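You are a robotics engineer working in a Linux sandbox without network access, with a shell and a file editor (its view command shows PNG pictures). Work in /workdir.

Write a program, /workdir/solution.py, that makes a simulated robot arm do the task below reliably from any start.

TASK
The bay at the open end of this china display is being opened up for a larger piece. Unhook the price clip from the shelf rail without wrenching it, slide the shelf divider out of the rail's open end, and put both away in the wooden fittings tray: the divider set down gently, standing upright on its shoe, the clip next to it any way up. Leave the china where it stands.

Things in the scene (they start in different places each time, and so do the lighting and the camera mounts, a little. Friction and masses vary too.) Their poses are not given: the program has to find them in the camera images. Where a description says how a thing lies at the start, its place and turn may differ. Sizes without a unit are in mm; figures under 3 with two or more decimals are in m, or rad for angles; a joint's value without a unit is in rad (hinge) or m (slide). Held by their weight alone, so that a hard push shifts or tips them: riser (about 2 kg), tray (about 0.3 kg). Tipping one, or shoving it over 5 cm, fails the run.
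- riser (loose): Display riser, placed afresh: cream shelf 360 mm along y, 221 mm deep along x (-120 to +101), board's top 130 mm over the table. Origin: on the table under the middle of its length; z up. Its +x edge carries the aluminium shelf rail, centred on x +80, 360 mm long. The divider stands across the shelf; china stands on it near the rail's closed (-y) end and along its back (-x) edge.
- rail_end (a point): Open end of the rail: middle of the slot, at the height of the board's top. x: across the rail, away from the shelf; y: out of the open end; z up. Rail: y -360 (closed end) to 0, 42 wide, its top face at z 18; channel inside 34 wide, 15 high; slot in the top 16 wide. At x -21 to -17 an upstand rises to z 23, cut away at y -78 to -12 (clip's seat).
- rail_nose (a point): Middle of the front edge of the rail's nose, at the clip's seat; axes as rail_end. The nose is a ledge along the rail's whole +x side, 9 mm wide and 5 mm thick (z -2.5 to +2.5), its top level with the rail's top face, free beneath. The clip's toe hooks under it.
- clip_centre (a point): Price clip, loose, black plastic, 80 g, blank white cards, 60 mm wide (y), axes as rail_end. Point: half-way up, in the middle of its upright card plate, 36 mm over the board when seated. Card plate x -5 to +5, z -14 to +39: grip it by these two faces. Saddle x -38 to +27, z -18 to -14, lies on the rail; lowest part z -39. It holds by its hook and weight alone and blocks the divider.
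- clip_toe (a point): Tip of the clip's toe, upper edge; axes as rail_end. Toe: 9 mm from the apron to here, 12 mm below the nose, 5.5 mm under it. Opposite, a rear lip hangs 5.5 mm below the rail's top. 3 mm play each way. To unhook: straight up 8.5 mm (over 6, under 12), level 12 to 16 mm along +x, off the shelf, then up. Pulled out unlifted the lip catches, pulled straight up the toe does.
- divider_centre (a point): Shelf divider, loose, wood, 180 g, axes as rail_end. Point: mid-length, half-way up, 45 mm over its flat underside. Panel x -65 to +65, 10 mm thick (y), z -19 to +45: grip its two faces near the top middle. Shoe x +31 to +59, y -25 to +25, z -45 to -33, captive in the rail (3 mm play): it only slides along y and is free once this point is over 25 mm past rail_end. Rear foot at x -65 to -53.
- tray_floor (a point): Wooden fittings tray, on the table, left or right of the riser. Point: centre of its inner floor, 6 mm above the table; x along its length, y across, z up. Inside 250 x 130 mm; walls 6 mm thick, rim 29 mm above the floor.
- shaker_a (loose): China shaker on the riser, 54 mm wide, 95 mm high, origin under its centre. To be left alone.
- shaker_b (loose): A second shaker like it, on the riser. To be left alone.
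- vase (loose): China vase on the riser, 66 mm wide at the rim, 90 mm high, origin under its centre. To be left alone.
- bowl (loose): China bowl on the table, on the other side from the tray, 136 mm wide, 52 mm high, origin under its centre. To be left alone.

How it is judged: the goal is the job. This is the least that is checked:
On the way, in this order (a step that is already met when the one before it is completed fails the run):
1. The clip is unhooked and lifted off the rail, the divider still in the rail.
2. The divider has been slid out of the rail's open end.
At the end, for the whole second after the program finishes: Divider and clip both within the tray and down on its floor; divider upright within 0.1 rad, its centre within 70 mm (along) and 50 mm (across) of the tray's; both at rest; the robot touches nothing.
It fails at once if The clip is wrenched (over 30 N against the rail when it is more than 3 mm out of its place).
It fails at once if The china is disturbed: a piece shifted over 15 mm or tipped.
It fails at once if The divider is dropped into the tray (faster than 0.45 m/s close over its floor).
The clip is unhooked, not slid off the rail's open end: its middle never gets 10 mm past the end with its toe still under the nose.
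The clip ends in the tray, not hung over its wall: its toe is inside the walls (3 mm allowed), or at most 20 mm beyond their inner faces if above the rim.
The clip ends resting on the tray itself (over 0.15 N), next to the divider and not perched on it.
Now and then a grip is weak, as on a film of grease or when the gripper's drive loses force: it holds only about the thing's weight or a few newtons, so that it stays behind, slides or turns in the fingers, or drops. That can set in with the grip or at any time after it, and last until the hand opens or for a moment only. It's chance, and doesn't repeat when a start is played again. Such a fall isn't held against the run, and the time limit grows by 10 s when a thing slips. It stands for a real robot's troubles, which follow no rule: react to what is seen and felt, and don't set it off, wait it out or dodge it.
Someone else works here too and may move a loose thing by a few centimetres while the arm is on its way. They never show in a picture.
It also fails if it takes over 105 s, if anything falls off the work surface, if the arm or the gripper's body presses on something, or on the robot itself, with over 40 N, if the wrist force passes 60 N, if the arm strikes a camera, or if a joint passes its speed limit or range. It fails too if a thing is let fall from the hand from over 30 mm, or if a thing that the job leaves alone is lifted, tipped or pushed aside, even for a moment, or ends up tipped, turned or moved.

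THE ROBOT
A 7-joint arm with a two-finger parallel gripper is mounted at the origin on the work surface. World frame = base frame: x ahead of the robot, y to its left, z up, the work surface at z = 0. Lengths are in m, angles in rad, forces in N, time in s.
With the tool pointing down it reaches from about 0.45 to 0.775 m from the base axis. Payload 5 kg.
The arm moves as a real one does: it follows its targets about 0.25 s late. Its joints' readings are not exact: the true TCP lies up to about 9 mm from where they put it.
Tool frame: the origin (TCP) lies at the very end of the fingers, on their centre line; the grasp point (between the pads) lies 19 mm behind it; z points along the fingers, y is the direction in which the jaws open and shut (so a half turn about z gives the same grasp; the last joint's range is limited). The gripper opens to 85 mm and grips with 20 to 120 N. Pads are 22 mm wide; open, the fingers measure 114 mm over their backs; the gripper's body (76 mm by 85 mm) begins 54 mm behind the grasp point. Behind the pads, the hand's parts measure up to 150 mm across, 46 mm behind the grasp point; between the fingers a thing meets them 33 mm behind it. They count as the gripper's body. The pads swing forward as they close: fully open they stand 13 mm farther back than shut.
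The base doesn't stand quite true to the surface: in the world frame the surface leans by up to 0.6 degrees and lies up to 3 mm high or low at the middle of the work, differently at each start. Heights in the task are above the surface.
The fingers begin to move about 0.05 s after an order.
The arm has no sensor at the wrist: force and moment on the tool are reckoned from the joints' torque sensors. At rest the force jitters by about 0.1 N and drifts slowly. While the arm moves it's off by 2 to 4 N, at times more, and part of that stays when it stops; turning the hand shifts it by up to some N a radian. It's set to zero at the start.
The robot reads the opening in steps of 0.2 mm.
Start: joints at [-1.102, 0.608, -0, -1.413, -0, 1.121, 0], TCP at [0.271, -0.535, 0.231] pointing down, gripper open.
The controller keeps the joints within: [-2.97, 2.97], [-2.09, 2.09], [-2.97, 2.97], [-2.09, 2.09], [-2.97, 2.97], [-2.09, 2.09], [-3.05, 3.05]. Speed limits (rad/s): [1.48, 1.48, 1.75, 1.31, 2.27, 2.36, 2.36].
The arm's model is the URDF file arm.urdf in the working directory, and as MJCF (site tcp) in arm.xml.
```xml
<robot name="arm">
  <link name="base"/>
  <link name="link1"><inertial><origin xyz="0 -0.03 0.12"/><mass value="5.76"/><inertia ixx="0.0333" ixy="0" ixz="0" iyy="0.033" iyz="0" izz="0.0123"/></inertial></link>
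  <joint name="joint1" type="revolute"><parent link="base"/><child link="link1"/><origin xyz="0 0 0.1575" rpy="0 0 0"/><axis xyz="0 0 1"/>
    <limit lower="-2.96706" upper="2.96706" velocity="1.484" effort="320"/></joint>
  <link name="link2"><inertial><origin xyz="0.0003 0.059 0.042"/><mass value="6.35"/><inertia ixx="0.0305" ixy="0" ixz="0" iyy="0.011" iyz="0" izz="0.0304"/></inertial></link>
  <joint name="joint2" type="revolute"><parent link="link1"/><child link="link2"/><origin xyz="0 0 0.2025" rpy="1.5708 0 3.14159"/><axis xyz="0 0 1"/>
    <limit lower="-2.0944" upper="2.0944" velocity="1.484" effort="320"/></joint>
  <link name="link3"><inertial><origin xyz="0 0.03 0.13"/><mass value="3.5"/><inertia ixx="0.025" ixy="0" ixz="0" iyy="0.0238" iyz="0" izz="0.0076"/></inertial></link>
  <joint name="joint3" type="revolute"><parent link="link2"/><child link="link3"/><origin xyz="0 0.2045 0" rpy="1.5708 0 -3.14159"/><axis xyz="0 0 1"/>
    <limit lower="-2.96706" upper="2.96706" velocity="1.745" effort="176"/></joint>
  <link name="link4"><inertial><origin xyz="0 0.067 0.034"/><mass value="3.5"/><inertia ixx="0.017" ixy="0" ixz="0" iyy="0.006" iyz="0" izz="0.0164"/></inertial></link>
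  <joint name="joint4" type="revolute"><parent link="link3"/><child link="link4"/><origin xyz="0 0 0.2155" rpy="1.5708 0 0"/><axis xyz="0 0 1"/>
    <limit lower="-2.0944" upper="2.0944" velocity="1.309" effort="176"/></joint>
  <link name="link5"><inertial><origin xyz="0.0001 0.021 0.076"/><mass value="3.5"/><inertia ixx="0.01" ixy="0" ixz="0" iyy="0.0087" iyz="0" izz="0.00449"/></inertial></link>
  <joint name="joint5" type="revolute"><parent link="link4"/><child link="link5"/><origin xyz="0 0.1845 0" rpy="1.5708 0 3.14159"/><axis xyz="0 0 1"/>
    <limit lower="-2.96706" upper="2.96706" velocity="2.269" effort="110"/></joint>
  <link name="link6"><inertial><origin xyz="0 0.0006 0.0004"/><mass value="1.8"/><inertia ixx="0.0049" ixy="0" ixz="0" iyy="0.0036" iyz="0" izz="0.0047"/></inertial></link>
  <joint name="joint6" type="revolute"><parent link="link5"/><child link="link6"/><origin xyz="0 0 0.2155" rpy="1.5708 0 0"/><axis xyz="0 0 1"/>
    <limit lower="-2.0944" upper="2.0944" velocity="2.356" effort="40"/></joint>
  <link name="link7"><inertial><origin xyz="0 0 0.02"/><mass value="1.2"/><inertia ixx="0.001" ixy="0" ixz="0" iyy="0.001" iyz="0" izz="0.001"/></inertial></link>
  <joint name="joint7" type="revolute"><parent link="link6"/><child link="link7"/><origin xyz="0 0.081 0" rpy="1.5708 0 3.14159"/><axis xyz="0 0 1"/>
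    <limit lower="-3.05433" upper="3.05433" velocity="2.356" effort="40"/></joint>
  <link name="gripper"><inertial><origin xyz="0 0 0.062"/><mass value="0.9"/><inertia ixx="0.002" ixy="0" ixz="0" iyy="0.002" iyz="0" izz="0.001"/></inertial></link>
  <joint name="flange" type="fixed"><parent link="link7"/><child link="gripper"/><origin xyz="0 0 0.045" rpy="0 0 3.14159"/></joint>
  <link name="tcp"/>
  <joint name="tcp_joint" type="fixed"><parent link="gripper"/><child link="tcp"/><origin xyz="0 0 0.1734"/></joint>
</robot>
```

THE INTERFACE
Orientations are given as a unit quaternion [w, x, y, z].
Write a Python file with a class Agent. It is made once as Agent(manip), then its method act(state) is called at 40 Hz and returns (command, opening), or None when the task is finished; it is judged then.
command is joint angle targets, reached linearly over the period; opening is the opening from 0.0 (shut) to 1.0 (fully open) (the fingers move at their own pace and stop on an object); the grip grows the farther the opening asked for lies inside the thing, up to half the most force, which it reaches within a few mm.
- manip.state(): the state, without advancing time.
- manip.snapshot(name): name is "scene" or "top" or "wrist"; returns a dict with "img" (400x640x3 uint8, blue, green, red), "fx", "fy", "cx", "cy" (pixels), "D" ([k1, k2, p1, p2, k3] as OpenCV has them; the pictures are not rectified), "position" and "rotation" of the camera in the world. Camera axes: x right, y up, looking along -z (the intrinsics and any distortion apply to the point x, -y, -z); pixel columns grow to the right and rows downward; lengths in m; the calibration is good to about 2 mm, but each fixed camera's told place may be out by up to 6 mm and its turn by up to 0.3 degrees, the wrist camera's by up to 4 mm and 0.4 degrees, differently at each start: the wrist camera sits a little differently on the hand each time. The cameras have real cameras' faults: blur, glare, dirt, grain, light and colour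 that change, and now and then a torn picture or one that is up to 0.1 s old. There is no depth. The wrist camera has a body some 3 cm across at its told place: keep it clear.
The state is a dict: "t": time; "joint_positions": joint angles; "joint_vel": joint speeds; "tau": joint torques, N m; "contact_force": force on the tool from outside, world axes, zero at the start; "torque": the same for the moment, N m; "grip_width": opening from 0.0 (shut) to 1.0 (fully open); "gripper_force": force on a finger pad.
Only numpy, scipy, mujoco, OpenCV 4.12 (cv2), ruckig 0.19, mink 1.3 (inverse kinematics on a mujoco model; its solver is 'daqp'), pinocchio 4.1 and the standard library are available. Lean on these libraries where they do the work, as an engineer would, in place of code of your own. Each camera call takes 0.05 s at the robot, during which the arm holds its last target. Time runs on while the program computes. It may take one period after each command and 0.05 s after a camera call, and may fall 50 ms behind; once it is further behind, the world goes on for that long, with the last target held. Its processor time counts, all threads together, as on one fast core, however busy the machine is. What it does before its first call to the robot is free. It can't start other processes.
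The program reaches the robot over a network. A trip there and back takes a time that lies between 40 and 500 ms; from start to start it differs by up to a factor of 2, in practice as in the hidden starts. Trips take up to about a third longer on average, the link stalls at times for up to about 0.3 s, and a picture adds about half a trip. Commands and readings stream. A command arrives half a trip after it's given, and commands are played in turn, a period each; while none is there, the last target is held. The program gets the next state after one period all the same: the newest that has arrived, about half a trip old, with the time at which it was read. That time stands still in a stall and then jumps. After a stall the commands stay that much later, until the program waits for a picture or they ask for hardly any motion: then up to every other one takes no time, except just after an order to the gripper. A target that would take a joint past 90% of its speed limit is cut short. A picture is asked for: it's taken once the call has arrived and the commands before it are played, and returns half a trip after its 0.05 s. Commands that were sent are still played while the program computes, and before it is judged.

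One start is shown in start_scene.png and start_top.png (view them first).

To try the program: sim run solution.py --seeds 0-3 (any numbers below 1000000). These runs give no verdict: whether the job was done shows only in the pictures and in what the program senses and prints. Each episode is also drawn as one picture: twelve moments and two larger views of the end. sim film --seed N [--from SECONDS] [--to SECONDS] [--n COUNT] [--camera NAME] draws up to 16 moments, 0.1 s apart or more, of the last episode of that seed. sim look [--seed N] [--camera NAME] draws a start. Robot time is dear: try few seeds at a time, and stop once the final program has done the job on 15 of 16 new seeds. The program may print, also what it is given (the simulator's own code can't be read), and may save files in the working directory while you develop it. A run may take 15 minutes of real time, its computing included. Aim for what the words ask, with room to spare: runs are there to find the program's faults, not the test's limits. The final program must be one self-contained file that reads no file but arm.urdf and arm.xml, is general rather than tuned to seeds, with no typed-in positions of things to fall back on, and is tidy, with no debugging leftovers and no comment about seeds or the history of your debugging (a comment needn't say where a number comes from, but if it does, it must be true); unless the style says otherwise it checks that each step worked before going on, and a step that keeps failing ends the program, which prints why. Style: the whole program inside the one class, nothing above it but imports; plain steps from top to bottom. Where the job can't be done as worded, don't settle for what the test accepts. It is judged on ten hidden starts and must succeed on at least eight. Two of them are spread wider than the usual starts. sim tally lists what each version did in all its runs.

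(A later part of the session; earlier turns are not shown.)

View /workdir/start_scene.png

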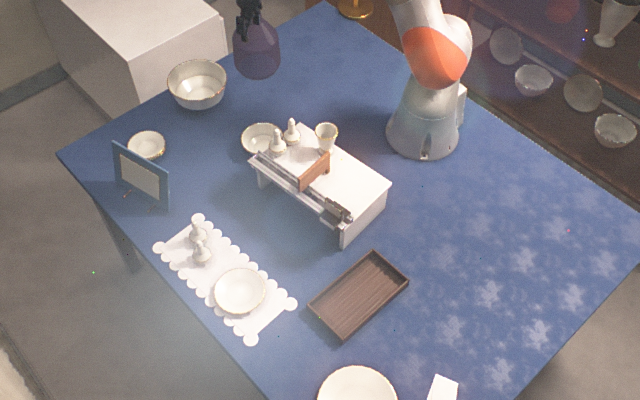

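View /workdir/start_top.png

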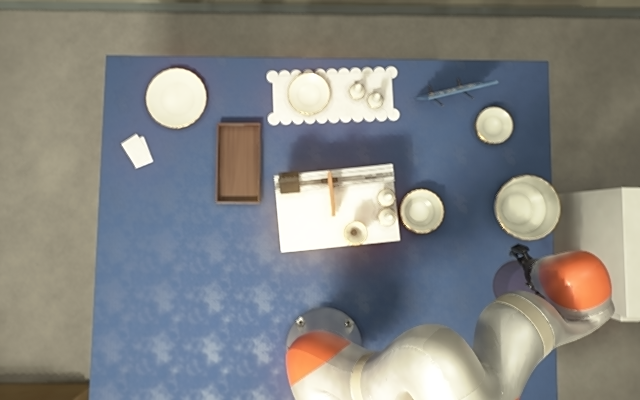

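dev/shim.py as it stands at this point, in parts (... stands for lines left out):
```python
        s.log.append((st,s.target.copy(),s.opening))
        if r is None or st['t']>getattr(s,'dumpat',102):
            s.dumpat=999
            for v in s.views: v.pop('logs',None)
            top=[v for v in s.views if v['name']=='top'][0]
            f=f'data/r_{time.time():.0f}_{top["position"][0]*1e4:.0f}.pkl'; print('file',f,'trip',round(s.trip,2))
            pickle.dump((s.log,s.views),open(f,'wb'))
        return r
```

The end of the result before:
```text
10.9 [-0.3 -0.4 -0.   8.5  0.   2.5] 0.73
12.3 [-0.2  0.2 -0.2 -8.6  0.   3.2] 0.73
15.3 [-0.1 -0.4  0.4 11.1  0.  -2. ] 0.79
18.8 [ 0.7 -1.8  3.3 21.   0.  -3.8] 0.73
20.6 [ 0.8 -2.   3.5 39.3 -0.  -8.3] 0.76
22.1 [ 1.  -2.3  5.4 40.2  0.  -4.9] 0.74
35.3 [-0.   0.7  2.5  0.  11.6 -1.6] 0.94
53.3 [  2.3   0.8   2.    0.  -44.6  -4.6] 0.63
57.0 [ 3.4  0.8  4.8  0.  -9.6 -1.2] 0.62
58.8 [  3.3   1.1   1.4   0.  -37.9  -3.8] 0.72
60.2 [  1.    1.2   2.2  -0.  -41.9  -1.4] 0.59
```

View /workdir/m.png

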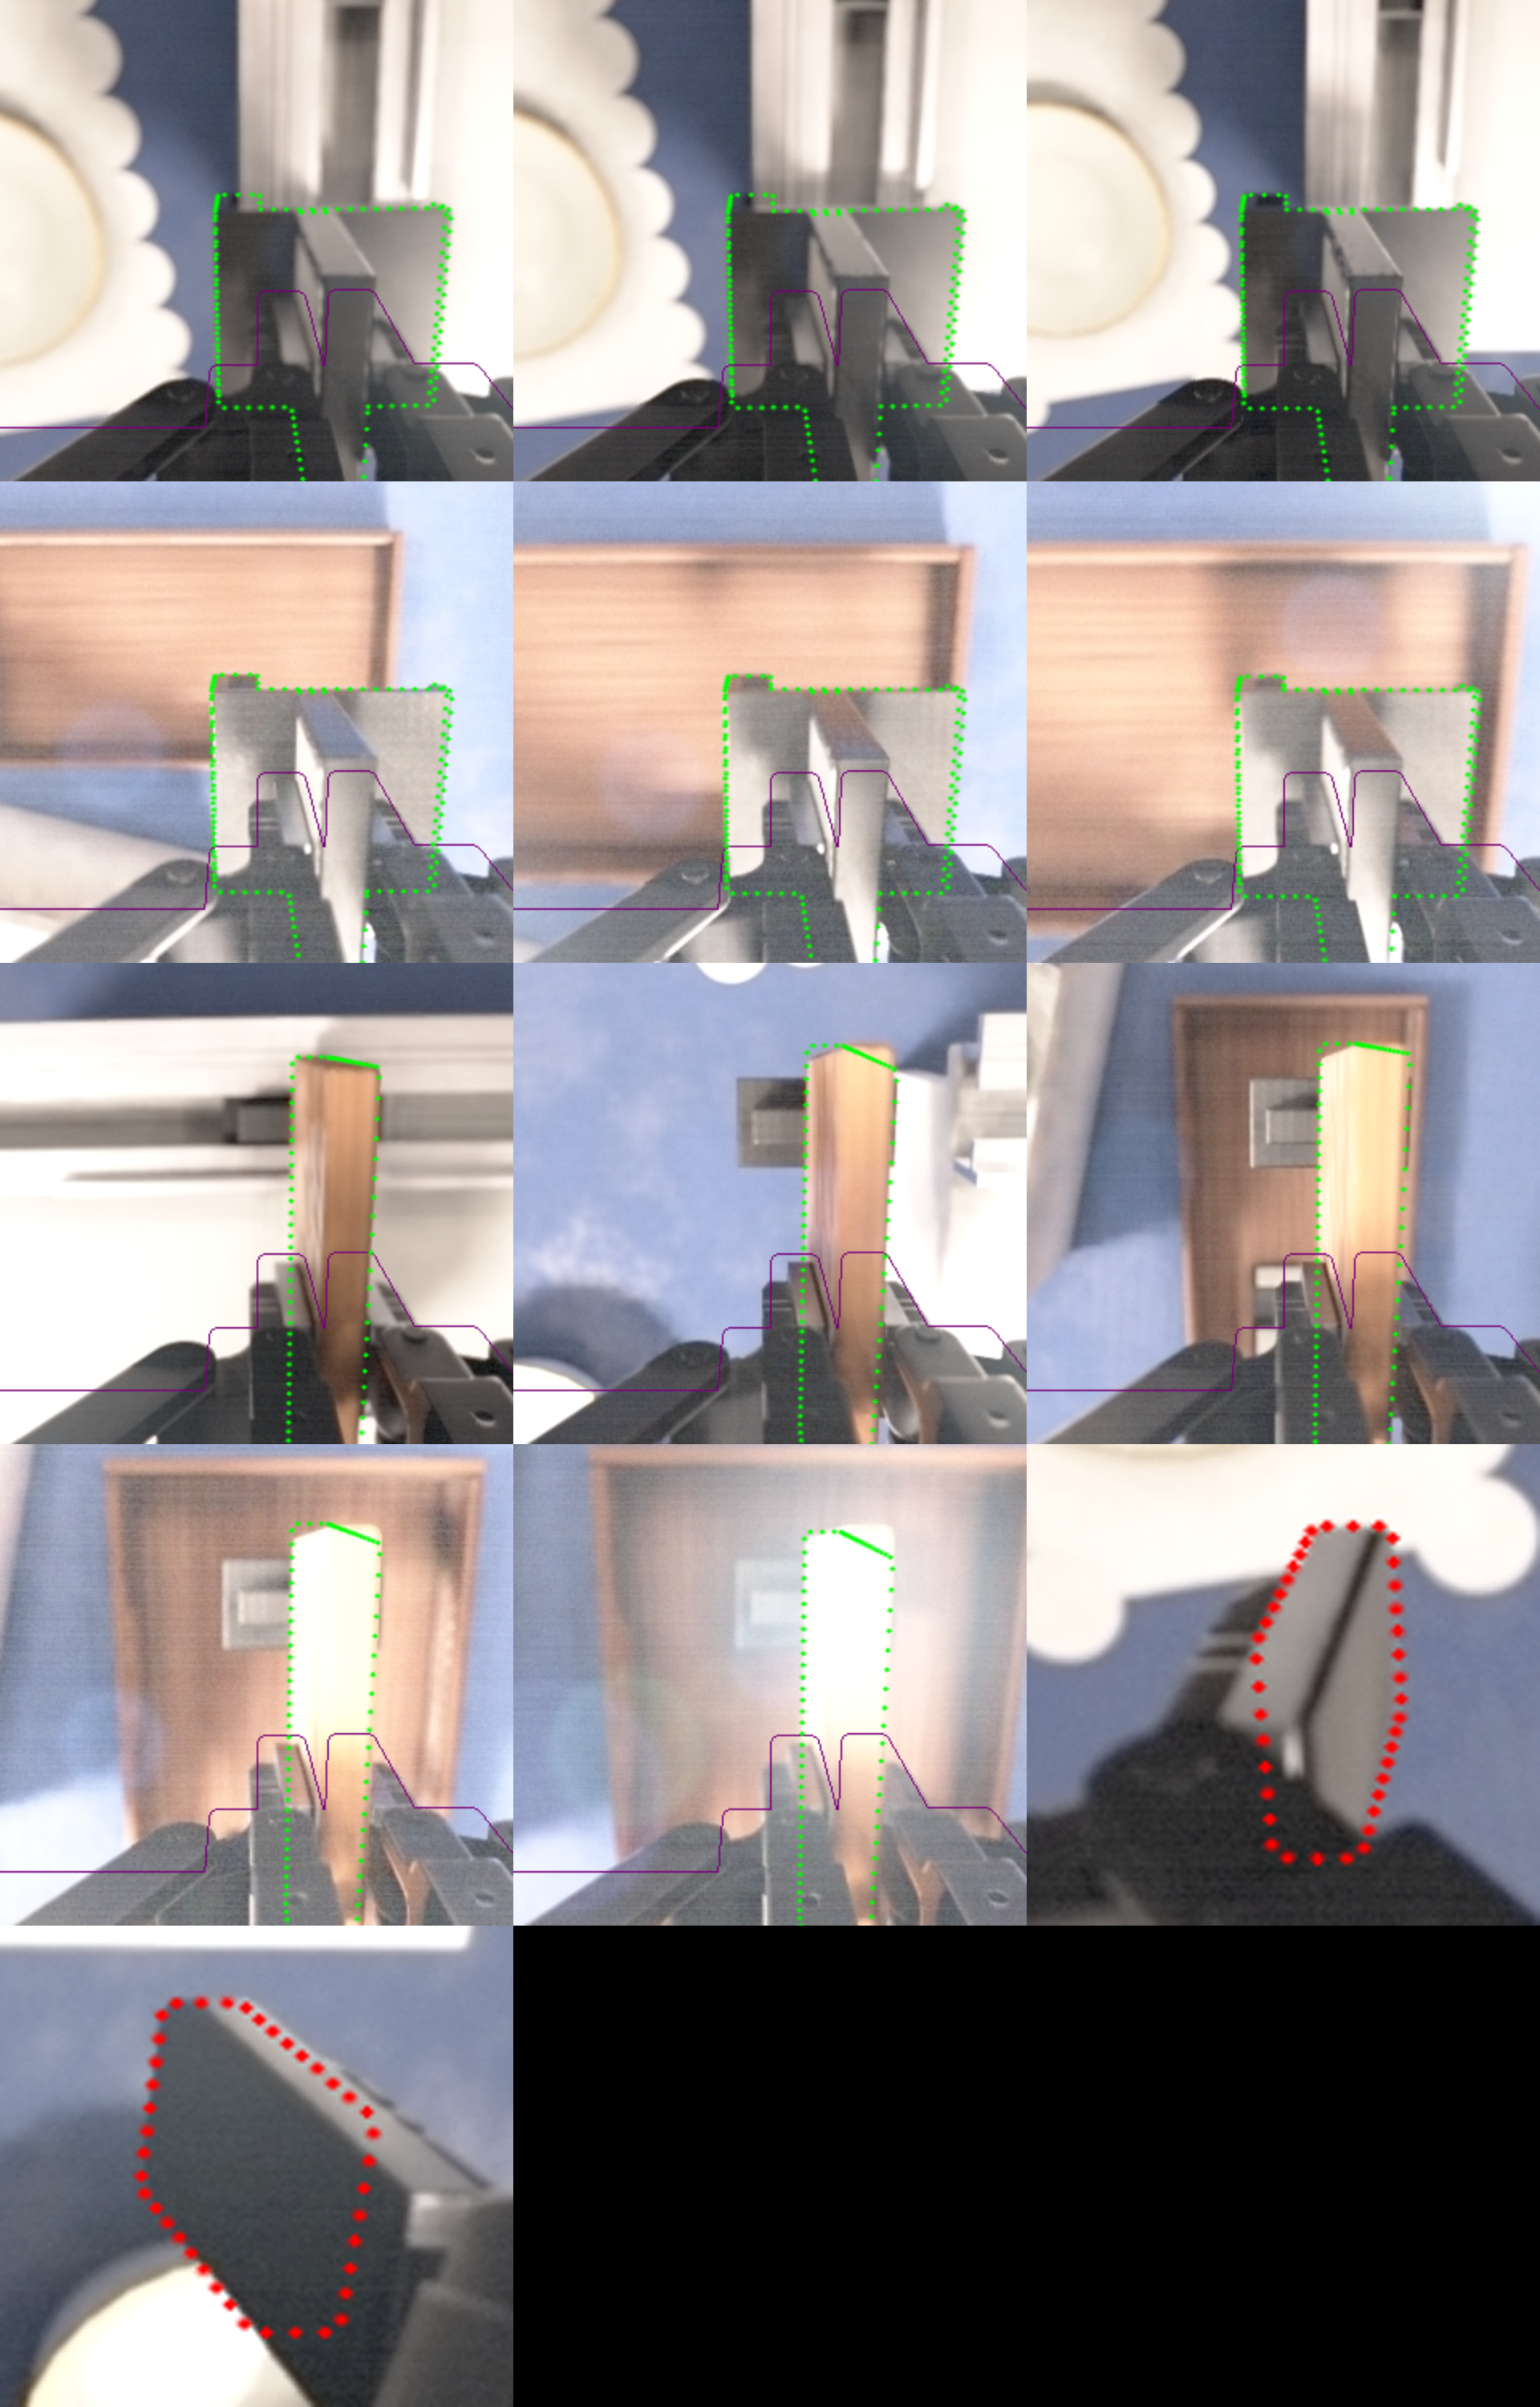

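```bash
cd /workdir; cat > solution.py <<'E'
import itertools

import cv2
import mink
import mujoco
import numpy as np
from ruckig import InputParameter, Ruckig, Trajectory
from scipy.optimize import least_squares
from scipy.spatial.transform import Rotation


class Agent:
    """Puts the price clip and the shelf divider away in the fittings tray.

    The steps are generators that yield one command a period. Poses of things are 4x4 matrices;
    the hand always points down, so its target is (x, y, z, yaw). Lengths are in m.
    """

    PERIOD = 0.025
    TRIES = 4
    JOINT_SPEEDS = np.array([1.48, 1.48, 1.75, 1.31, 2.27, 2.36, 2.36])
    JAW_SPAN = 0.085
    UP = np.array([0.0, 0.0, 1.0, 0.0])

    # Shapes as boxes (x from, x to, y from, y to, z from, z to). The riser's origin is rail_end.
    RISER = np.array([[-200, 21, -360, 0, -12, 0], [-21, 21, -360, 0, 0, 18], [21, 30, -360, 0, 13, 18]]) / 1000
    DISPLAY = np.array([[-200, 30, -360, 0, -140, 23], [-200, 20, -360, -130, 0, 100]]) / 1000
    CLIP = np.array([[-5, 5, -30, 30, -14, 39], [-38, 27, -30, 30, -18, -14], [23, 27, -30, 30, -39, -18],
                     [14, 23, -30, 30, -39, -35], [-38, -34.5, -30, 30, -23.5, -18]]) / 1000
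    PANEL = np.array([[-65, 65, -5, 5, -19, 45]]) / 1000
    DIVIDER = np.vstack([PANEL, np.array([[31, 59, -25, 25, -45, -33], [-65, -53, -5, 5, -45, -19]]) / 1000])
    TRAY = np.array([[-131, 131, -71, 71, -6, 29]]) / 1000
    TRAY_WALLS = np.array([[-131, -125, -71, 71, -6, 29], [125, 131, -71, 71, -6, 29],
                           [-131, 131, -71, -65, -6, 29], [-131, 131, 65, 71, -6, 29]]) / 1000
    OPEN_PADS = np.array([[-10, 10, 42.5, 51, -45, -13], [-10, 10, -51, -42.5, -45, -13]]) / 1000

    CLIP_SEAT = np.array([0.0105, -0.045, 0.036])  # clip_centre from rail_end
    DIVIDER_X, DIVIDER_Z = -0.045, 0.045           # divider_centre from rail_end
    BOARD_HEIGHT = 0.130
    # Rotation vectors of the ways the clip can lie: on toe and lip, on its back, on its front, on either side.
    CLIP_RESTS = ((0, -0.29, 0), (0, -2.128, 0), (0, 1.964, 0), (np.pi / 2, 0, 0), (-np.pi / 2, 0, 0))

    def __init__(self, manip):
        cv2.setNumThreads(1)
        self.manip = manip
        model = mujoco.MjModel.from_xml_path("arm.xml")
        self.arm = mink.Configuration(model)
        self.read_arm = mink.Configuration(model)
        self.tcp_task = mink.FrameTask("tcp", "site", position_cost=1.0, orientation_cost=0.5)
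        self.elbow_task = mink.PostureTask(model, cost=[0, 0, 0.02, 0, 0, 0, 0])
        self.elbow_task.set_target(np.zeros(model.nq))
        self.opening = 1.0
        self.still = 0.0                # how long the target has stood still
        self.held = None                # the held thing's pose in the tool frame
        self.camera_fix = np.eye(4)     # corrects the wrist camera's told pose, in the tool frame
        self.steps = self.job()

    def act(self, state):
        self.state = state
        try:
            return next(self.steps, None)
        except RuntimeError as why:
            self.say(f"stopped, because {why}")
            return None

    def say(self, text):
        print(f"{self.state['t']:5.1f} s: {text}")

    # ---------------------------------------------------------------- the job

    def job(self):
        self.start_up()
        self.find_riser_and_tray()
        yield from self.move(self.target + 0.12 * self.UP, self.over_clip_seat())
        yield from self.calibrate_wrist_camera()

        yield from self.unhook_clip()
        free_end = yield from self.put_clip_away()

        yield from self.slide_divider_out()
        yield from self.put_divider_away(free_end)
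        self.say("done")

    def start_up(self):
        self.arm.update(np.array(self.state["joint_positions"]))
        hand = self.read_hand()
        self.target = np.r_[hand[:3, 3], self.yaw(hand)]
        self.mount = np.linalg.inv(hand) @ self.camera_pose(self.manip.snapshot("wrist"))

    def find_riser_and_tray(self):
        """Rough places from the top camera: a bright rectangle and a brown one."""
        for _ in range(self.TRIES):
            view = self.manip.snapshot("top")
            view["from_world"] = np.linalg.inv(self.camera_pose(view))
            blue, green, red = cv2.split(cv2.GaussianBlur(view["img"], (0, 0), 0.8).astype(np.float32))
            cloth, white = np.percentile(red, [25, 97])
            bright = np.clip((red - cloth) / (white - cloth), 0, 1)
            brown = np.clip(10 * (red - blue) / (red + green + blue + 30) + 0.3, 0, 1) * (green < 0.75 * white)
            riser, riser_score = self.find_rectangle(view, bright, self.BOARD_HEIGHT, (0.225, 0.360), 0.8)
            tray, tray_score = self.find_rectangle(view, brown, 0.035, (0.262, 0.142), np.pi / 2)
            if min(riser_score, tray_score) > 0.7:
                self.rail = riser @ self.frame(0.075, 0.180)
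                self.tray = tray @ self.frame(z=-0.029)
                return
        raise RuntimeError("the top camera does not show both the riser and the tray")

    def calibrate_wrist_camera(self):
        """Find how the camera sits on the hand from where it sees the open fingertips."""
        offsets = []
        grid = np.arange(-0.005, 0.0051, 0.001)
        for _ in range(2 * self.TRIES):
            view = yield from self.picture()
            view["shown"][:] = 1
            pads, _ = self.search(view, self.OPEN_PADS, "black", view["hand"], 0.001, x=grid, y=grid, z=grid[1::2])
            pads, match = self.fit(view, self.OPEN_PADS, "black", pads, (0.002, 0.002, 0.002, 0, 0, 0), reach=4)
            if match > 0.25:
                offsets.append((np.linalg.inv(pads) @ view["hand"])[:3, 3])
            if len(offsets) == 3:
                self.camera_fix = self.frame(*np.median(offsets, axis=0))
                return
        raise RuntimeError("the wrist camera does not show the fingertips")

    def unhook_clip(self):
        """Grip the clip by its card plate and take it up, out and up, checking that it comes along."""
        yield from self.locate_riser(self.over_clip_seat)
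        clip = self.rail @ self.frame(*self.CLIP_SEAT)
        outward = np.r_[self.rail[:2, 0], 0, 0]
        lift, out = 0.009, 0.013
        for _ in range(self.TRIES + 1):
            clip = yield from self.straddle(self.CLIP, "black", clip, (0, 0, -0.002, -np.pi / 2), 0.002)
            grasp = self.target.copy()
            if not (yield from self.grip(clip, 0.010)):
                self.say("no firm grip on the clip")
            elif not (yield from self.lift_clip(lift)):
                self.say("the clip did not come up off its seat")
            elif not (yield from self.push(out * outward, 0.012, 7)):
                self.say("the clip's lip caught on the rail")
                yield from self.move(grasp + lift * self.UP, speed=0.02)
            elif not (yield from self.lift_clip(0.022)):
                self.say("the clip slipped above the rail")
                # Stand it on the rail's top, its toe clear of the nose, and grip it afresh there.
                perch = (out - 0.003) * outward + (lift - 0.0035) * self.UP
                clip = self.frame(*perch[:3]) @ clip
                fall = (self.tool(self.target) @ self.held)[2, 3] - clip[2, 3]
                yield from self.move(self.target - 0.003 * outward - max(fall - 0.003, 0) * self.UP, speed=0.03)
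                lift, out = 0.0035, 0.003
            else:
                self.say("clip unhooked")
                return
            yield from self.let_go(0.6)
        raise RuntimeError("the clip will not come off the rail")

    def lift_clip(self, height):
        if not (yield from self.push(height * self.UP, 0.02, 14)):
            return False
        slid = yield from self.look_for_slip(self.CLIP, "black", 0.002)
        return slid < 0.002 and self.grip_is_firm()

    def put_clip_away(self):
        """Set the clip down at one end of the tray. Returns the end left free, +1 or -1 along the tray."""
        turn, opening = -np.pi / 2, 1.0
        for _ in range(self.TRIES):
            end = -1 if np.hypot(*self.hand_at(self.tray, -0.08, 0, 0, 0)[:2]) > 0.45 else 1
            released, felt = yield from self.set_down_in_tray(self.CLIP, 0.073 * end, turn, opening)
            clip = yield from self.find_loose_clip(released, felt)
            if clip is None and felt:
                self.say("the clip was felt to stand on the tray's floor, but the camera cannot confirm it")
                return -end
            if clip is None:
                raise RuntimeError("the clip fell and cannot be found")
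            x, y, _ = self.corners(self.CLIP, np.linalg.inv(self.tray) @ clip).T
            if abs(x).max() < 0.128 and abs(y).max() < 0.068 and (x.max() < -0.024 or x.min() > 0.024):
                self.say("clip in the tray")
                return -np.sign(x.mean())
            self.say("the clip is not in its place")
            turn, opening = yield from self.pick_up_clip(clip)
        raise RuntimeError("the clip will not stay in its end of the tray")

    def pick_up_clip(self, clip):
        """Pick the clip up as it lies. Returns the turn and the opening with which to set it down."""
        on_side = abs(clip[2, 1]) > 0.5
        jaws, thickness, opening, centre = (0, 0.010, 0.5, 0.015) if on_side else (1, 0.060, 0.95, 0.0)
        heights = self.corners(self.CLIP, clip)[:, 2]
        low = max(heights.min() + 0.004, heights.max() - 0.046)
        yaw = np.arctan(-clip[0, jaws] / (clip[1, jaws] + 1e-9))
        for height, turn in itertools.product((low, low + 0.012, heights.max() - 0.022), (0, -np.pi, np.pi)):
            grasp = np.r_[(clip @ [0, 0, centre, 1])[:2], height, yaw + turn]
            if self.has_room(grasp, opening):
                yield from self.take(clip, grasp, opening, thickness)
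                return (-np.pi / 2 if on_side else 0), opening
        raise RuntimeError("the clip lies where the hand has no room to take it")

    def slide_divider_out(self):
        """Slide the divider to the rail's end, see that the grip carries it, and take it out."""
        for _ in range(self.TRIES + 1):
            divider = yield from self.find_divider_in_rail()
            divider = yield from self.straddle(self.PANEL, "wood", divider, (0.003, 0, 0.005, 0), 0)
            along = np.r_[self.rail[:2, 1], 0, 0]
            to_end = -(np.linalg.inv(self.rail) @ divider)[1, 3]
            stop = max(to_end - 0.030, 0)
            if not (yield from self.grip(divider, 0.010)):
                self.say("no firm grip on the divider")
            elif not (yield from self.push(stop * along + 0.0005 * self.UP, 0.06, 12)):
                self.say("the divider jammed in the rail")
            elif not (yield from self.lift_divider()):
                self.say("the divider slipped in the fingers")
            elif not (yield from self.push((to_end - stop + 0.042) * along, 0.06, 12)):
                self.say("the divider jammed at the rail's end")
                yield from self.push(-along * ((self.target - self.hand_at(self.rail, 0, -0.03, 0, 0)) @ along), 0.03, 12)
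            else:
                self.say("divider out of the rail")
                return
            yield from self.let_go(0.5)
        raise RuntimeError("the divider will not come out of the rail")

    def find_divider_in_rail(self):
        self.opening = 0.5
        yield from self.travel(self.over_rail())
        for _ in range(self.TRIES):
            view = yield from self.locate_riser(self.over_rail)
            divider = self.rail @ self.frame(self.DIVIDER_X, -0.18, self.DIVIDER_Z)
            tried = [self.search(view, self.PANEL, "warm", divider @ self.frame(y=y), 0.003, y=np.arange(-0.02, 0.02, 0.002))
                     for y in np.arange(-0.14, 0.19, 0.04)]
            divider, _ = max(tried, key=lambda found: found[1])
            divider, match = self.fit(view, self.PANEL, "wood", divider, (0.002, 0.005, 0, 0, 0, 0.02), reach=6)
            if match > 0.45:
                return divider
        raise RuntimeError("the wrist camera does not find the divider in the rail")

    def lift_divider(self):
        """Take the divider's weight within the shoe's play. True if it came up with the hand."""
        yield from self.look_for_slip(self.PANEL, "wood", np.inf)
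        held = self.held
        yield from self.look_for_slip(self.PANEL, "wood", -np.inf)
        yield from self.move(self.target + 0.0022 * self.UP, speed=0.02)
        slid = yield from self.look_for_slip(self.PANEL, "wood", 0.0012)
        self.held = held
        return slid < 0.0012 and self.grip_is_firm()

    def put_divider_away(self, end):
        for _ in range(self.TRIES):
            released, felt = yield from self.set_down_in_tray(self.DIVIDER, 0.045 * end, 0, 0.5)
            divider = yield from self.find_standing_divider(released)
            if divider is None and felt:
                self.say("the divider was felt to stand on the tray's floor, but the camera cannot confirm it")
                return
            if divider is None:
                raise RuntimeError("the divider fell and is not standing, and the hand cannot set it up again")
            x, y, _ = self.corners(self.DIVIDER, np.linalg.inv(self.tray) @ divider).T
            if abs(x).max() < 0.127 and abs(y).max() < 0.067:
                self.say("divider upright in the tray")
                return
            self.say("the divider is not in its place")
            grasp = self.hand_at(divider, 0.003, 0, 0.005, 0)
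            if not self.has_room(grasp, 0.5):
                raise RuntimeError("the divider stands where the hand has no room to take it")
            yield from self.take(divider, grasp, 0.5, 0.010)
        raise RuntimeError("the divider will not stay in the tray")

    def set_down_in_tray(self, shape, along, turn, opening):
        """Carry the held thing to a place along the tray and set it down.

        Returns its pose when it left the hand, and whether it was felt to touch down.
        """
        def place(clearance):
            away = np.sign((np.linalg.inv(self.tray) @ self.rail @ [0, -0.18, 0, 1])[1]) * -0.012
            goal = self.hand_at(self.tray, along, away, clearance, turn)
            if abs(np.arctan2(goal[1], goal[0]) - goal[3]) > 2.8:
                goal[3] -= np.pi * np.sign(goal[3])
            corners = self.corners(shape, self.tool(goal * [0, 0, 0, 1]) @ self.held)
            goal[:2] -= (corners.max(0) + corners.min(0))[:2] / 2
            goal[2] -= corners[:, 2].min()
            return goal

        felt = False
        if (yield from self.travel(place(0.19))):
            yield from self.locate_tray(shape, lambda: place(0.19))
            yield from self.move(place(0.075), speed=0.25, until=self.hand_is_empty)
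        if not self.hand_is_empty():
            yield from self.locate_tray(shape, lambda: place(0.075))
            yield from self.look_for_slip(shape, "any", 0.008)
            yield from self.move(place(0.06), speed=0.1)
            # With a light grip the thing gives in the fingers when it lands, where the arm would not.
            self.opening = self.state["grip_width"] - 0.0006 / self.JAW_SPAN
            if (yield from self.push(place(0.010) - self.target, 0.05, 8)):
                felt = not (yield from self.push(-0.018 * self.UP, 0.006, 4))
        if not self.hand_is_empty():
            released = self.tool(self.target) @ self.held
        else:
            self.say("it fell from the hand")
            released = self.last_in_hand
        yield from self.let_go(opening)
        return released, felt

    # ---------------------------------------------------------------- finding things

    def over_clip_seat(self):
        return self.within_reach(self.hand_at(self.rail, 0, -0.06, 0.16, -np.pi / 2))

    def over_rail(self):
        return self.within_reach(self.hand_at(self.rail, self.DIVIDER_X, -0.15, 0.175, 0))

    def locate_riser(self, place):
        """Locate the riser and go to place(), which depends on it, until the two agree. Returns the last picture."""
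        grid = np.arange(-0.06, 0.061, 0.006)
        for _ in range(2 * self.TRIES):
            view = yield from self.picture()
            rail, _ = self.search(view, self.RISER, "warm", self.rail, 0.005, x=grid, y=grid, rz=np.arange(-0.18, 0.19, 0.03))
            rail, match = self.fit(view, self.RISER, "light", rail, (0.01, 0.01, 0.003, 0, 0, 0.05))
            if match > 0.5:
                self.rail = rail
                if np.linalg.norm((place() - self.target) * [1, 1, 1, 0.2]) < 0.025:
                    return view
                yield from self.move(place())
        raise RuntimeError("the wrist camera does not find the riser")

    def locate_tray(self, held_shape, place):
        """Locate the tray and go to place(), which depends on it, until the two agree."""
        grid = np.arange(-0.072, 0.073, 0.006)
        for _ in range(2 * self.TRIES):
            view = yield from self.picture()
            self.hide(view, held_shape, view["hand"] @ self.held)
            tray, _ = self.search(view, self.TRAY, "warm", self.tray, 0.005, x=grid, y=grid, rz=np.arange(-0.28, 0.29, 0.04))
            tray, match = self.fit(view, self.TRAY, "warm", tray, (0.01, 0.01, 0.003, 0, 0, 0.05))
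            if match > 0.55:
                self.tray = tray
                goal = self.within_reach(place())
                if np.linalg.norm((goal - self.target) * [1, 1, 1, 0.1]) < 0.02:
                    return
                yield from self.move(goal, speed=0.2)
        raise RuntimeError("the wrist camera does not find the tray")

    def straddle(self, shape, colour, pose, grasp, height_doubt):
        """Lower the open fingers round a thing in the rail and centre them on it. Returns its pose."""
        goal = self.hand_at(pose, *grasp)
        if self.target[2] > goal[2] + 0.07:
            yield from self.move(goal + 0.065 * self.UP, goal, speed=0.15)
        else:
            yield from self.move(goal, speed=0.05)
        grid = np.arange(-0.03, 0.031, 0.002)
        for _ in range(self.TRIES):
            view = yield from self.picture()
            seen, _ = self.search(view, shape, colour, pose, 0.002, x=grid, y=grid)
            seen, match = self.fit(view, shape, colour, seen, (0.003, 0.003, height_doubt, 0, 0, 0.01), reach=6)
            if match > 0.45:
                shift = np.linalg.norm(seen[:2, 3] - pose[:2, 3])
                pose = seen
                yield from self.move(np.r_[self.hand_at(pose, *grasp)[:2], goal[2:]], speed=0.05)
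                if shift < 0.004:
                    return pose
        raise RuntimeError("the wrist camera does not show the thing between the fingers")

    def look_for_slip(self, shape, colour, tolerance):
        """How far the held thing has slid down. Beyond the tolerance, a second picture has to agree."""
        found = []
        for _ in range(2):
            view = yield from self.picture()
            pads = view["hand"] @ self.frame(z=-0.019)
            pose = view["hand"] @ self.held
            pose, _ = self.search(view, shape, colour, pose, 0.0015, about=pads,
                                  z=np.arange(-0.004, 0.036, 0.002), ry=np.arange(-0.4, 0.41, 0.025))
            pose, match = self.fit(view, shape, colour, pose, (0.0005, 0.0002, 0.005, 0, 0.03, 0.003), reach=4, about=pads)
            held = np.linalg.inv(view["hand"]) @ pose
            slid = (held @ np.linalg.inv(self.held) @ [0, 0, -0.019, 1])[2] + 0.019
            self.say(f"slip {slid*1e3:.1f} {cv2.Rodrigues((held @ np.linalg.inv(self.held))[:3,:3])[0].ravel().round(3)} {match:.2f}")
            if match > 0.4:
                if slid < tolerance:
                    return slid
                found.append((slid, held))
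        if not found:
            return np.inf
        slid, self.held = min(found, key=lambda pair: pair[0])
        return slid

    def find_loose_clip(self, released, set_down):
        """The clip's pose on the surface it lies on, or None."""
        yield from self.travel(self.within_reach(np.r_[released[:2, 3], self.tray[2, 3] + 0.19, self.target[3]]))
        view = yield from self.picture()
        clip, match = self.match_clip(view, [released[:2, 3]])
        self.say(f"loose {match:.2f}")
        return clip if match > 0.5 else None

    def match_clip(self, view, spots):
        """Try the clip in every way it can lie around each spot; return the best pose and how well it fits."""
        grid = np.arange(-0.02, 0.021, 0.004)
        tried = []
        for spot, rest, yaw in itertools.product(spots, self.CLIP_RESTS, np.arange(0, 2 * np.pi, np.pi / 9)):
            pose = self.frame(*spot, rz=yaw) @ self.frame(0, 0, 0, *rest)
            pose[2, 3] = self.surface_height(spot) - self.corners(self.CLIP, pose)[:, 2].min()
            tried.append(self.search(view, self.CLIP, "any", pose, 0.002, about=self.frame(*spot),
                                     x=grid, y=grid, rz=(-0.12, 0, 0.12)))
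        tried.sort(key=lambda found: -found[1])
        fits = [self.fit(view, self.CLIP, "any", pose, (0.004, 0.004, 0.001, 0, 0, 0.1), reach=5, about=self.frame(*pose[:3, 3]))
                for pose, _ in tried[:8]]
        return max(fits, key=lambda found: found[1])

    def find_standing_divider(self, released):
        """The divider's pose if it stands upright near where it left the hand, or None."""
        spot = released[:2, 3]
        guess = self.frame(*spot, self.surface_height(spot) + 0.045, rz=self.yaw(released))
        grid = np.arange(-0.06, 0.061, 0.004)
        for side in (0.0, 0.03):
            yield from self.travel(self.within_reach(self.hand_at(guess, -0.02, side, 0.14, 0)))
            view = yield from self.picture()
            divider, _ = self.search(view, self.DIVIDER, "any", guess, 0.002, x=grid, y=grid, rz=np.arange(-0.4, 0.41, 0.05))
            divider, match = self.fit(view, self.DIVIDER, "any", divider, (0.004, 0.004, 0.002, 0, 0, 0.05), reach=5)
            self.say(f"standing {match:.2f}")
            if match > 0.5:
                return divider
        return None

    def surface_height(self, spot):
        if self.inside(self.RISER[:1], self.rail, np.r_[spot, self.rail[2, 3] - 0.005][None], 0):
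            return self.rail[2, 3]
        in_tray = self.inside(self.TRAY, self.tray, np.r_[spot, self.tray[2, 3]][None], 0)
        return self.tray[2, 3] - (0 if in_tray else 0.006)

    # ---------------------------------------------------------------- pictures

    def picture(self):
        """A wrist picture with the arm at rest, with the hand's pose and a mask of what the hand leaves shown."""
        yield from self.hold(max(0.6 - self.still, self.PERIOD))
        for _ in range(3):
            view = self.manip.snapshot("wrist")
            view["hand"] = self.camera_pose(view) @ np.linalg.inv(self.mount)
            if np.linalg.norm(view["hand"][:3, 3] - self.target[:3]) < 0.001:
                break
            yield from self.hold(0.15)
        view["from_world"] = np.linalg.inv(view["hand"] @ self.camera_fix @ self.mount)
        view["shown"] = np.zeros(view["img"].shape[:2], np.float32)
        view["shown"][3:-3, 3:-3] = 1
        self.hide(view, self.fingers(self.manip.state()["grip_width"]), view["hand"])
        return view

    def hide(self, view, shape, pose):
        for box in shape:
            outline = self.pixels(view, self.corners(box[None], view["from_world"] @ pose))
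            hull = cv2.convexHull(outline.round().astype(np.int32))
            cv2.fillConvexPoly(view["shown"], hull, 0)
            cv2.polylines(view["shown"], [hull], True, 0, 5)

    def find_rectangle(self, view, likeness, height, size, max_turn):
        """The level rectangle within reach that is most like the thing inside and least like it just outside."""
        cell = 0.005
        grid = np.arange(-0.65, 0.65, cell)
        u, v = np.meshgrid(grid, grid, indexing="ij")
        plane = np.dstack([u + 0.5, v, np.full_like(u, height)])
        flat = self.sample(likeness.astype(np.float32), self.pixels(view, self.apply(view["from_world"], plane)))
        nx, ny = (round(side / cell / 2) for side in size)
        best, best_score = None, -np.inf
        for yaw in np.arange(-max_turn, max_turn, 0.06):
            turn = cv2.getRotationMatrix2D((len(grid) / 2, len(grid) / 2), -np.degrees(yaw), 1)
            turned = cv2.warpAffine(flat, turn, flat.shape)
            strips = ((cv2.blur(turned, (2 * ny - 1, 3)), nx, 0), (cv2.blur(turned, (3, 2 * nx - 1)), ny, 1))
            sides = [np.roll(strip, k * (n - 2), axis) - np.roll(strip, k * (n + 2), axis)
                     for strip, n, axis in strips for k in (1, -1)]
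            score = cv2.blur(turned, (2 * ny - 1, 2 * nx - 1)) + np.mean(sides, 0) + 0.5 * np.min(sides, 0)
            x, y = 0.5 + u * np.cos(yaw) - v * np.sin(yaw), u * np.sin(yaw) + v * np.cos(yaw)
            score[(x * x + y * y > 0.85 ** 2) | (x < 0.28) | (abs(y) > 0.55)] = -np.inf
            k = score.argmax()
            if score.flat[k] > best_score:
                best, best_score = self.frame(x.flat[k], y.flat[k], height, rz=yaw), score.flat[k]
        return best, best_score

    def search(self, view, shape, colour, pose, gap, about=None, **offsets):
        """Try a grid of offsets from pose, in its own frame or in about.

        Returns the pose with the most contrast from gap inside its outline to gap outside, and that contrast.
        """
        about = pose if about is None else about
        points, normals = self.outline(view, shape, pose, 60, colour == "any")
        axes = [offsets.get(name, [0.0]) for name in ("x", "y", "z", "rx", "ry", "rz")]
        grid = np.stack(np.meshgrid(*axes), axis=-1).reshape(-1, 6)
        moves = np.tile(np.eye(4), (len(grid), 1, 1))
        moves[:, :3, 3] = grid[:, :3]
        moves[:, :3, :3] = Rotation.from_rotvec(grid[:, 3:]).as_matrix()
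        poses = about @ moves @ (np.linalg.inv(about) @ pose)
        inner, outer = (self.pixels(view, self.apply(view["from_world"] @ poses, points + side * gap * normals))
                        for side in (-1, 1))
        likeness = self.likeness(view, colour)
        step = np.tanh(self.contrast(self.sample(likeness, inner), self.sample(likeness, outer)) / 0.3)
        score = (step * self.sample(view["shown"], inner) * self.sample(view["shown"], outer)).mean(1)
        return poses[score.argmax()], score.max()

    def fit(self, view, shape, colour, pose, sigma, reach=10, about=None):
        """Pull the shape's outline onto the picture's edges, looking up to reach pixels away.

        sigma is how far each of (x, y, z, rx, ry, rz) may be off, in the pose's own frame or in about; 0 keeps it.
        Returns the pose and the share of the visible outline that then lies on an edge.
        """
        about = pose if about is None else about
        within = np.linalg.inv(about) @ pose
        sigma = np.array(sigma, float)
        likeness = self.likeness(view, colour)

        def moved(x):
            offset = sigma.copy()
            offset[sigma > 0] *= x
            return about @ self.frame(*offset) @ within

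        def project(x, points):
            return self.pixels(view, self.apply(view["from_world"] @ moved(x), points))

        def miss(x):
            return ((project(x, points) - edges) * across).sum(1)

        def residuals(x):
            error, scale = miss(x), max(span / 4, 0.7)
            return np.r_[weight * np.sign(error) * scale * np.sqrt(np.log1p((error / scale) ** 2)), x]

        x = np.zeros(np.count_nonzero(sigma))
        for span in (reach, (reach + 3) / 2, 3, 3):
            points, normals = self.outline(view, shape, moved(x), 160, colour == "any")
            shown = self.sample(view["shown"], project(x, points)[None])[0] > 0.5
            if shown.sum() < 15:
                return pose, 0.0
            points, normals = points[shown], normals[shown]
            eye = np.linalg.inv(view["from_world"] @ moved(x))[:3, 3]
            at = project(x, points)
            along = project(x, points + 1e-3 * np.cross(normals, points - eye)) - at
            along /= np.linalg.norm(along, axis=1, keepdims=True)
            across = along[:, ::-1] * [1, -1]
            across *= np.sign(((project(x, points + 1e-4 * normals) - at) * across).sum(1, keepdims=True))
            steps = np.arange(-span - 1, span + 1.1, 0.25)
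            profile = np.mean([self.sample(likeness, (at + k * along)[:, None] + steps[:, None] * across[:, None])
                               for k in (-2, 0, 2)], 0)
            drop, steps = self.contrast(profile[:, :-8], profile[:, 8:]), steps[4:-4]
            best = (drop * np.exp(-0.25 * (steps / span) ** 2)).argmax(1)
            edges = at + steps[best, None] * across
            weight = np.clip(drop[np.arange(len(best)), best] / 0.08, 0, 1) * (abs(steps[best]) < span)
            x = least_squares(residuals, x, method="lm", xtol=1e-3, max_nfev=40).x
        return moved(x), np.mean((abs(miss(x)) < 1.5) & (weight > 0.5))

    def outline(self, view, shape, pose, count, creases):
        """Points on the shape's silhouette, or on all its visible edges, and the directions across them."""
        eye = np.linalg.inv(view["from_world"] @ pose)[:3, 3]
        spacing = 1.5 * (shape[:, 1::2].max(0) - shape[:, 0::2].min(0)).sum() / count
        points, normals = [], []
        for box in shape.reshape(-1, 3, 2):
            facing, middle = np.c_[eye < box[:, 0], eye > box[:, 1]].astype(int), box.mean(1)
            for k, i, j in itertools.product(range(3), (0, 1), (0, 1)):
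                a, b = (k + 1) % 3, (k + 2) % 3
                if not 1 <= facing[a, i] + facing[b, j] <= 1 + creases:
                    continue
                normal = np.zeros(3)
                normal[a], normal[b] = box[b, j] - eye[b], eye[a] - box[a, i]
                aside = np.hypot(normal[a], normal[b])
                n = round((box[k, 1] - box[k, 0]) * aside / np.hypot(aside, middle[k] - eye[k]) / spacing)
                if n:
                    edge = np.empty((n, 3))
                    edge[:, k] = box[k, 0] + (np.arange(n) + 0.5) / n * (box[k, 1] - box[k, 0])
                    edge[:, a], edge[:, b] = box[a, i], box[b, j]
                    points.append(edge)
                    normals += [normal / np.copysign(aside, normal @ (edge[0] - middle))] * n
        points, normals = np.vstack(points), np.array(normals)
        rays = points + (0 if creases else 0.0015) * normals - eye + 1e-12
        low, high = (shape[:, None, 0::2] - eye) / rays, (shape[:, None, 1::2] - eye) / rays
        enters, leaves = np.minimum(low, high).max(2), np.maximum(low, high).min(2)
        free = ((enters > leaves) | (creases & (enters > 0.998))).all(0)
        return points[free], normals[free]

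    @staticmethod
    def likeness(view, colour):
        """An image that is higher on things of this colour than around them; for "any", brightness and hue."""
        if "colours" not in view:
            blue, green, red = cv2.split(np.log(cv2.GaussianBlur(view["img"].astype(np.float32), (0, 0), 1.0) + 15))
            view["colours"] = {"light": red, "black": -np.maximum(red, blue), "warm": red - blue,
                               "wood": red - 2 * blue, "any": cv2.merge([green, 1.5 * (red - blue)])}
        return view["colours"][colour]

    @staticmethod
    def contrast(inner, outer):
        step = inner - outer
        return step if step.ndim == 2 else np.hypot(step[..., 0], step[..., 1])

    @staticmethod
    def sample(image, at):
        return cv2.remap(image, at.astype(np.float32), None, cv2.INTER_LINEAR, borderMode=cv2.BORDER_REPLICATE)

    @staticmethod
    def pixels(view, points):
        """Pixels of points given in OpenCV's camera axes. The lenses' distortion is radial."""
        depth = np.maximum(points[..., 2], 0.01)
        x, y = points[..., 0] / depth, points[..., 1] / depth
        r2 = np.minimum(x * x + y * y, 2)
        bend = 1 + r2 * (view["D"][0] + r2 * view["D"][1])
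        return np.stack([x * bend * view["fx"] + view["cx"], y * bend * view["fy"] + view["cy"]], axis=-1)

    @staticmethod
    def camera_pose(view):
        pose = np.eye(4)
        pose[:3, :3] = Rotation.from_quat(view["rotation"], scalar_first=True).as_matrix() * [1, -1, -1]
        pose[:3, 3] = view["position"]
        return pose

    # ---------------------------------------------------------------- the hand

    def grip(self, pose, thickness):
        """Shut the jaws on the thing at pose. True if they stop firmly at about its thickness."""
        yield from self.hold(max(0.35 - self.still, 0))
        self.opening = 0.0
        self.held = np.linalg.inv(self.tool(self.target)) @ pose
        self.last_in_hand = pose
        deadline = self.state["t"] + 1.6
        while not self.grip_is_firm() and self.state["t"] < deadline:
            yield self.command()
        yield from self.hold(0.2)
        return self.grip_is_firm() and abs(self.JAW_SPAN * self.state["grip_width"] - thickness) < 0.004

    def take(self, pose, grasp, opening, thickness):
        """Go down to a thing that stands free and grip it."""
        self.opening = opening
        yield from self.travel(grasp + 0.09 * self.UP)
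        if not (yield from self.push(grasp - self.target, 0.04, 10)):
            raise RuntimeError("the hand met something on its way down")
        for _ in range(self.TRIES):
            if (yield from self.grip(pose, thickness)) or (self.grip_is_firm() and not self.hand_is_empty()):
                return
            yield from self.let_go(opening)
        raise RuntimeError("the fingers get no grip on it")

    def let_go(self, opening):
        for self.opening in np.linspace(self.state["grip_width"], opening, 20):
            yield self.command()
        self.held = None
        yield from self.hold(0.25)

    def grip_is_firm(self):
        return self.state["gripper_force"] > 30

    def hand_is_empty(self):
        """True once the jaws have shut on nothing; until then, notes where the held thing is."""
        if self.JAW_SPAN * self.state["grip_width"] < 0.005:
            return True
        self.last_in_hand = self.read_hand() @ self.held
        return False

    @staticmethod
    def fingers(opening):
        """The fingers and their links as boxes in the tool frame."""
        half, tip = 42.5 * opening, -13 * opening ** 2
        one = np.array([[-11, 11, half, half + 10, -55, tip], [-13, 13, half - 6, half + 20, -85, tip - 42],
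                        [-17, 17, half, 78, -105, tip - 64], [-8, 8, 0, 45, -105, -72]]) / 1000
        return np.vstack([one, one[:, [0, 1, 3, 2, 4, 5]] * [1, 1, -1, -1, 1, 1]])

    def has_room(self, grasp, opening):
        """True if the hand can be at grasp, clear of the display and the tray's walls."""
        body = np.array([[-42, 42, -45, 45, -170, -73], [45, 83, -38, 0, -160, -122]]) / 1000
        boxes = np.vstack([self.fingers(opening), body]).reshape(-1, 3, 2)
        points = np.array([p for box in boxes for p in itertools.product(*np.linspace(*box.T, 5).T)])
        points = self.apply(self.tool(grasp), points)
        return (abs(np.arctan2(grasp[1], grasp[0]) - grasp[3]) < 2.8 and np.allclose(self.within_reach(grasp), grasp)
                and not self.inside(self.DISPLAY, self.rail, points, 0.004)
                and not self.inside(self.TRAY_WALLS, self.tray, points, 0.003))

    # ---------------------------------------------------------------- the arm

    def travel(self, goal):
        """Go to goal at a height that clears the china. False if a held thing is lost on the way."""
        way = [goal]
        if np.linalg.norm((goal - self.target)[:2]) > 0.06:
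            height = self.rail[2, 3] + 0.175
            way = [np.r_[end[:2], max(height, end[2]), end[3]] for end in (self.target, goal)] + way
            start, stop = ((np.linalg.inv(self.rail) @ np.r_[end[:3], 1])[1] for end in way[:2])
            if self.held is not None and start > -0.2 and stop < -0.36:
                # A held thing passes along the rail's front edge rather than over the china.
                way[1:1] = [np.r_[self.hand_at(self.rail, 0.035, y, 0.175, 0)[:3], yaw]
                            for y, yaw in ((-0.12, self.target[3]), (-0.38, goal[3]))]
        lost = None if self.held is None else self.hand_is_empty
        return (yield from self.move(*map(self.within_reach, way), until=lost))

    def push(self, step, speed, limit):
        """Move by step. If something resists with more than limit newtons, stop there and return False."""
        yield from self.hold(max(0.4 - self.still, 0))
        if np.linalg.norm(step[:3]) < 1e-4:
            return True
        direction = step[:3] / np.linalg.norm(step[:3])
        force = np.array(self.state["contact_force"])

        def resisted():
            change = self.state["contact_force"] - force
            return -change @ direction > limit or np.linalg.norm(change) > limit + 8

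        if (yield from self.move(self.target + step, speed=speed, until=resisted)):
            return True
        self.target[:3] = self.read_hand()[:3, 3] - 0.0003 * direction
        yield from self.hold(0.5)
        return False

    def move(self, *goals, speed=0.4, until=None):
        """Go through the goals in straight lines, rounding the corners. False if until() stops it."""
        start, legs, begin = self.target.copy(), [], 0.0
        for step in np.diff([start, *goals], axis=0):
            length = max(np.linalg.norm(step[:3]), abs(step[3]) * speed / 1.4, 1e-6)
            wish, profile = InputParameter(1), Trajectory(1)
            wish.target_position = [1.0]
            wish.max_velocity, wish.max_acceleration, wish.max_jerk = [speed / length], [1.0 / length], [6.0 / length]
            Ruckig(1).calculate(wish, profile)
            legs.append((begin, profile, step))
            begin += max(profile.duration - 0.3, profile.duration / 2)
        # The arm and its readings lag, so a watched move is watched a little past its end.
        end = max(begin + profile.duration for begin, profile, _ in legs) + (0.4 if until else 0)
        t, pace = 0.0, 1.0
        while t < end:
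            t += pace * self.PERIOD
            before, joints = self.target, self.arm.q.copy()
            self.target = start + sum(step * profile.at_time(np.clip(t - begin, 0, profile.duration))[0][0]
                                      for begin, profile, step in legs)
            if np.linalg.norm(self.target - before) > 1e-6:
                self.still = 0.0
            yield self.command()
            load = np.max(abs(self.arm.q - joints) / (0.75 * self.JOINT_SPEEDS * self.PERIOD))
            pace = min(1.0, pace / max(load, 0.9))
            if until and until():
                return False
        return True

    def hold(self, seconds):
        for _ in range(round(seconds / self.PERIOD)):
            yield self.command()

    def command(self):
        self.still += self.PERIOD
        self.tcp_task.set_target(mink.SE3.from_matrix(self.tool(self.target)))
        for _ in range(2):
            change = mink.solve_ik(self.arm, [self.tcp_task, self.elbow_task], 1.0, "daqp", damping=1e-6)
            self.arm.integrate_inplace(change, 1.0)
        return self.arm.q.copy(), float(self.opening)

    def read_hand(self):
        self.read_arm.update(np.array(self.state["joint_positions"]))
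        return self.read_arm.get_transform_frame_to_world("tcp", "site").as_matrix()

    @staticmethod
    def within_reach(goal):
        """The goal, drawn in or out so that the wrist stays 0.425 to 0.8 m from the shoulder."""
        rise = goal[2] - 0.061
        radius = np.hypot(*goal[:2])
        allowed = np.clip(radius, np.sqrt(max(0.425 ** 2 - rise ** 2, 0.1)), np.sqrt(0.8 ** 2 - rise ** 2))
        return np.r_[goal[:2] * allowed / radius, goal[2:]]

    # ---------------------------------------------------------------- geometry

    def hand_at(self, pose, x, y, z, turn):
        """The hand target at a point of a thing's frame, turned by turn from the thing's x axis."""
        return np.r_[(pose @ [x, y, z, 1])[:3], self.yaw(pose) + turn]

    def tool(self, target):
        return self.frame(*target[:3], rz=target[3]) @ np.diag([1.0, -1, -1, 1])

    def corners(self, shape, pose):
        return self.apply(pose, np.array([c for box in shape for c in itertools.product(*box.reshape(3, 2))]))

    def inside(self, shape, pose, points, margin):
        local = self.apply(np.linalg.inv(pose), points)[:, None]
        return ((local > shape[:, 0::2] - margin) & (local < shape[:, 1::2] + margin)).all(2).any()

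    @staticmethod
    def frame(x=0.0, y=0.0, z=0.0, rx=0.0, ry=0.0, rz=0.0):
        pose = np.eye(4)
        pose[:3, :3] = cv2.Rodrigues(np.array([rx, ry, rz], float))[0]
        pose[:3, 3] = x, y, z
        return pose

    @staticmethod
    def apply(pose, points):
        return points @ np.swapaxes(pose[..., :3, :3], -1, -2) + pose[..., None, :3, 3]

    @staticmethod
    def yaw(pose):
        return np.arctan2(pose[1, 0], pose[0, 0])
E
sed -i "s/v.pop('logs',None)/v.pop('colours',None)/; s/,'trip',round(s.trip,2)/,'trip',round((s.views[1]['t']-s.views[0]['t']-0.05)\/1.5,2)/" dev/shim.py
sed -i "s/s.outline(v,shape,p,110)/s.outline(v,shape,p,110,col=='any')/; s/for n,shape,col,p0,sig,p,m in v\['fits'\]\[-3:\]:/for n,shape,col,p0,sig,p,m in (v['fits'] if len(v['fits'])<4 else [max(v['fits'],key=lambda f:f[-1])]):/; s/\[:18\]/[:24]/" dev/show.py
cat solution.py dev/shim.py > dev/run.py; sim run dev/run.py --seeds 1-3
```

```text
seed 1: ran (50.75 s, 3.67 s of it while the program computed)
  peaks (forces smoothed over 0.04 s; joint_speed as a share of its limit): {'wrist_N': 44.18, 'joint_speed': 0.69}
  printed:
     11.3 s: slip 0.1 [-0.     0.212  0.003] 0.58
     14.9 s: slip -1.1 [-0.    -0.022 -0.001] 0.77
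     14.9 s: clip unhooked
     21.3 s: slip -1.7 [-0.    -0.004 -0.002] 0.84
     28.3 s: loose 0.65
     28.3 s: the clip is not in its place
     49.3 s: stopped, because the wrist camera does not find the tray
    file data/r_1799218542_4101.pkl trip 0.09
seed 2: ran (67.0 s, 3.47 s of it while the program computed)
  peaks (forces smoothed over 0.04 s; joint_speed as a share of its limit): {'wrist_N': 36.1, 'joint_speed': 0.56}; upsets: ['tray was moved 19 mm at 19.5 s']
  printed:
     10.2 s: slip -3.2 [ 0.    -0.035  0.001] 0.62
     13.8 s: slip -3.4 [ 0.    -0.028  0.001] 0.72
     13.8 s: clip unhooked
     20.4 s: slip -0.6 [ 0.    -0.045  0.   ] 0.84
     27.4 s: loose 0.67
     27.4 s: clip in the tray
     37.6 s: slip -1.8 [-0.    -0.046 -0.001] 0.68
     37.9 s: slip -1.8 [-0.    -0.046 -0.001] 0.66
     38.1 s: slip -1.7 [-0.    -0.046 -0.001] 0.64
     39.1 s: slip 2.0 [ 0.     0.002 -0.001] 0.66
     39.4 s: slip 2.1 [ 0.     0.003 -0.001] 0.66
     39.4 s: the divider slipped in the fingers
     47.2 s: slip -1.9 [ 0.    -0.003 -0.   ] 0.58
     47.4 s: slip -1.9 [ 0.    -0.003 -0.   ] 0.60
     47.6 s: slip -2.1 [ 0.    -0.003 -0.   ] 0.66
     48.6 s: slip -0.4 [ 0.    -0.002 -0.001] 0.60
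     50.8 s: divider out of the rail
     57.3 s: slip 3.5 [-0.    -0.001  0.009] 0.75
     64.6 s: standing 0.83
     64.6 s: divider upright in the tray
     64.6 s: done
    file data/r_1799218569_4051.pkl trip 0.1
seed 3: ran (12.03 s, 1.57 s of it while the program computed)
  peaks (forces smoothed over 0.04 s; joint_speed as a share of its limit): {'wrist_N': 1.99, 'joint_speed': 0.54}; upsets: ['tray was moved 25 mm at 8.2 s']
  printed:
     10.4 s: stopped, because the wrist camera does not find the riser
    file data/r_1799218452_4048.pkl trip 0.11
seed 1 drawn, picture: /workdir/pics/film_8_1.png
seed 2 drawn, picture: /workdir/pics/film_8_2.png
seed 3 drawn, picture: /workdir/pics/film_8_3.png
3 run
```

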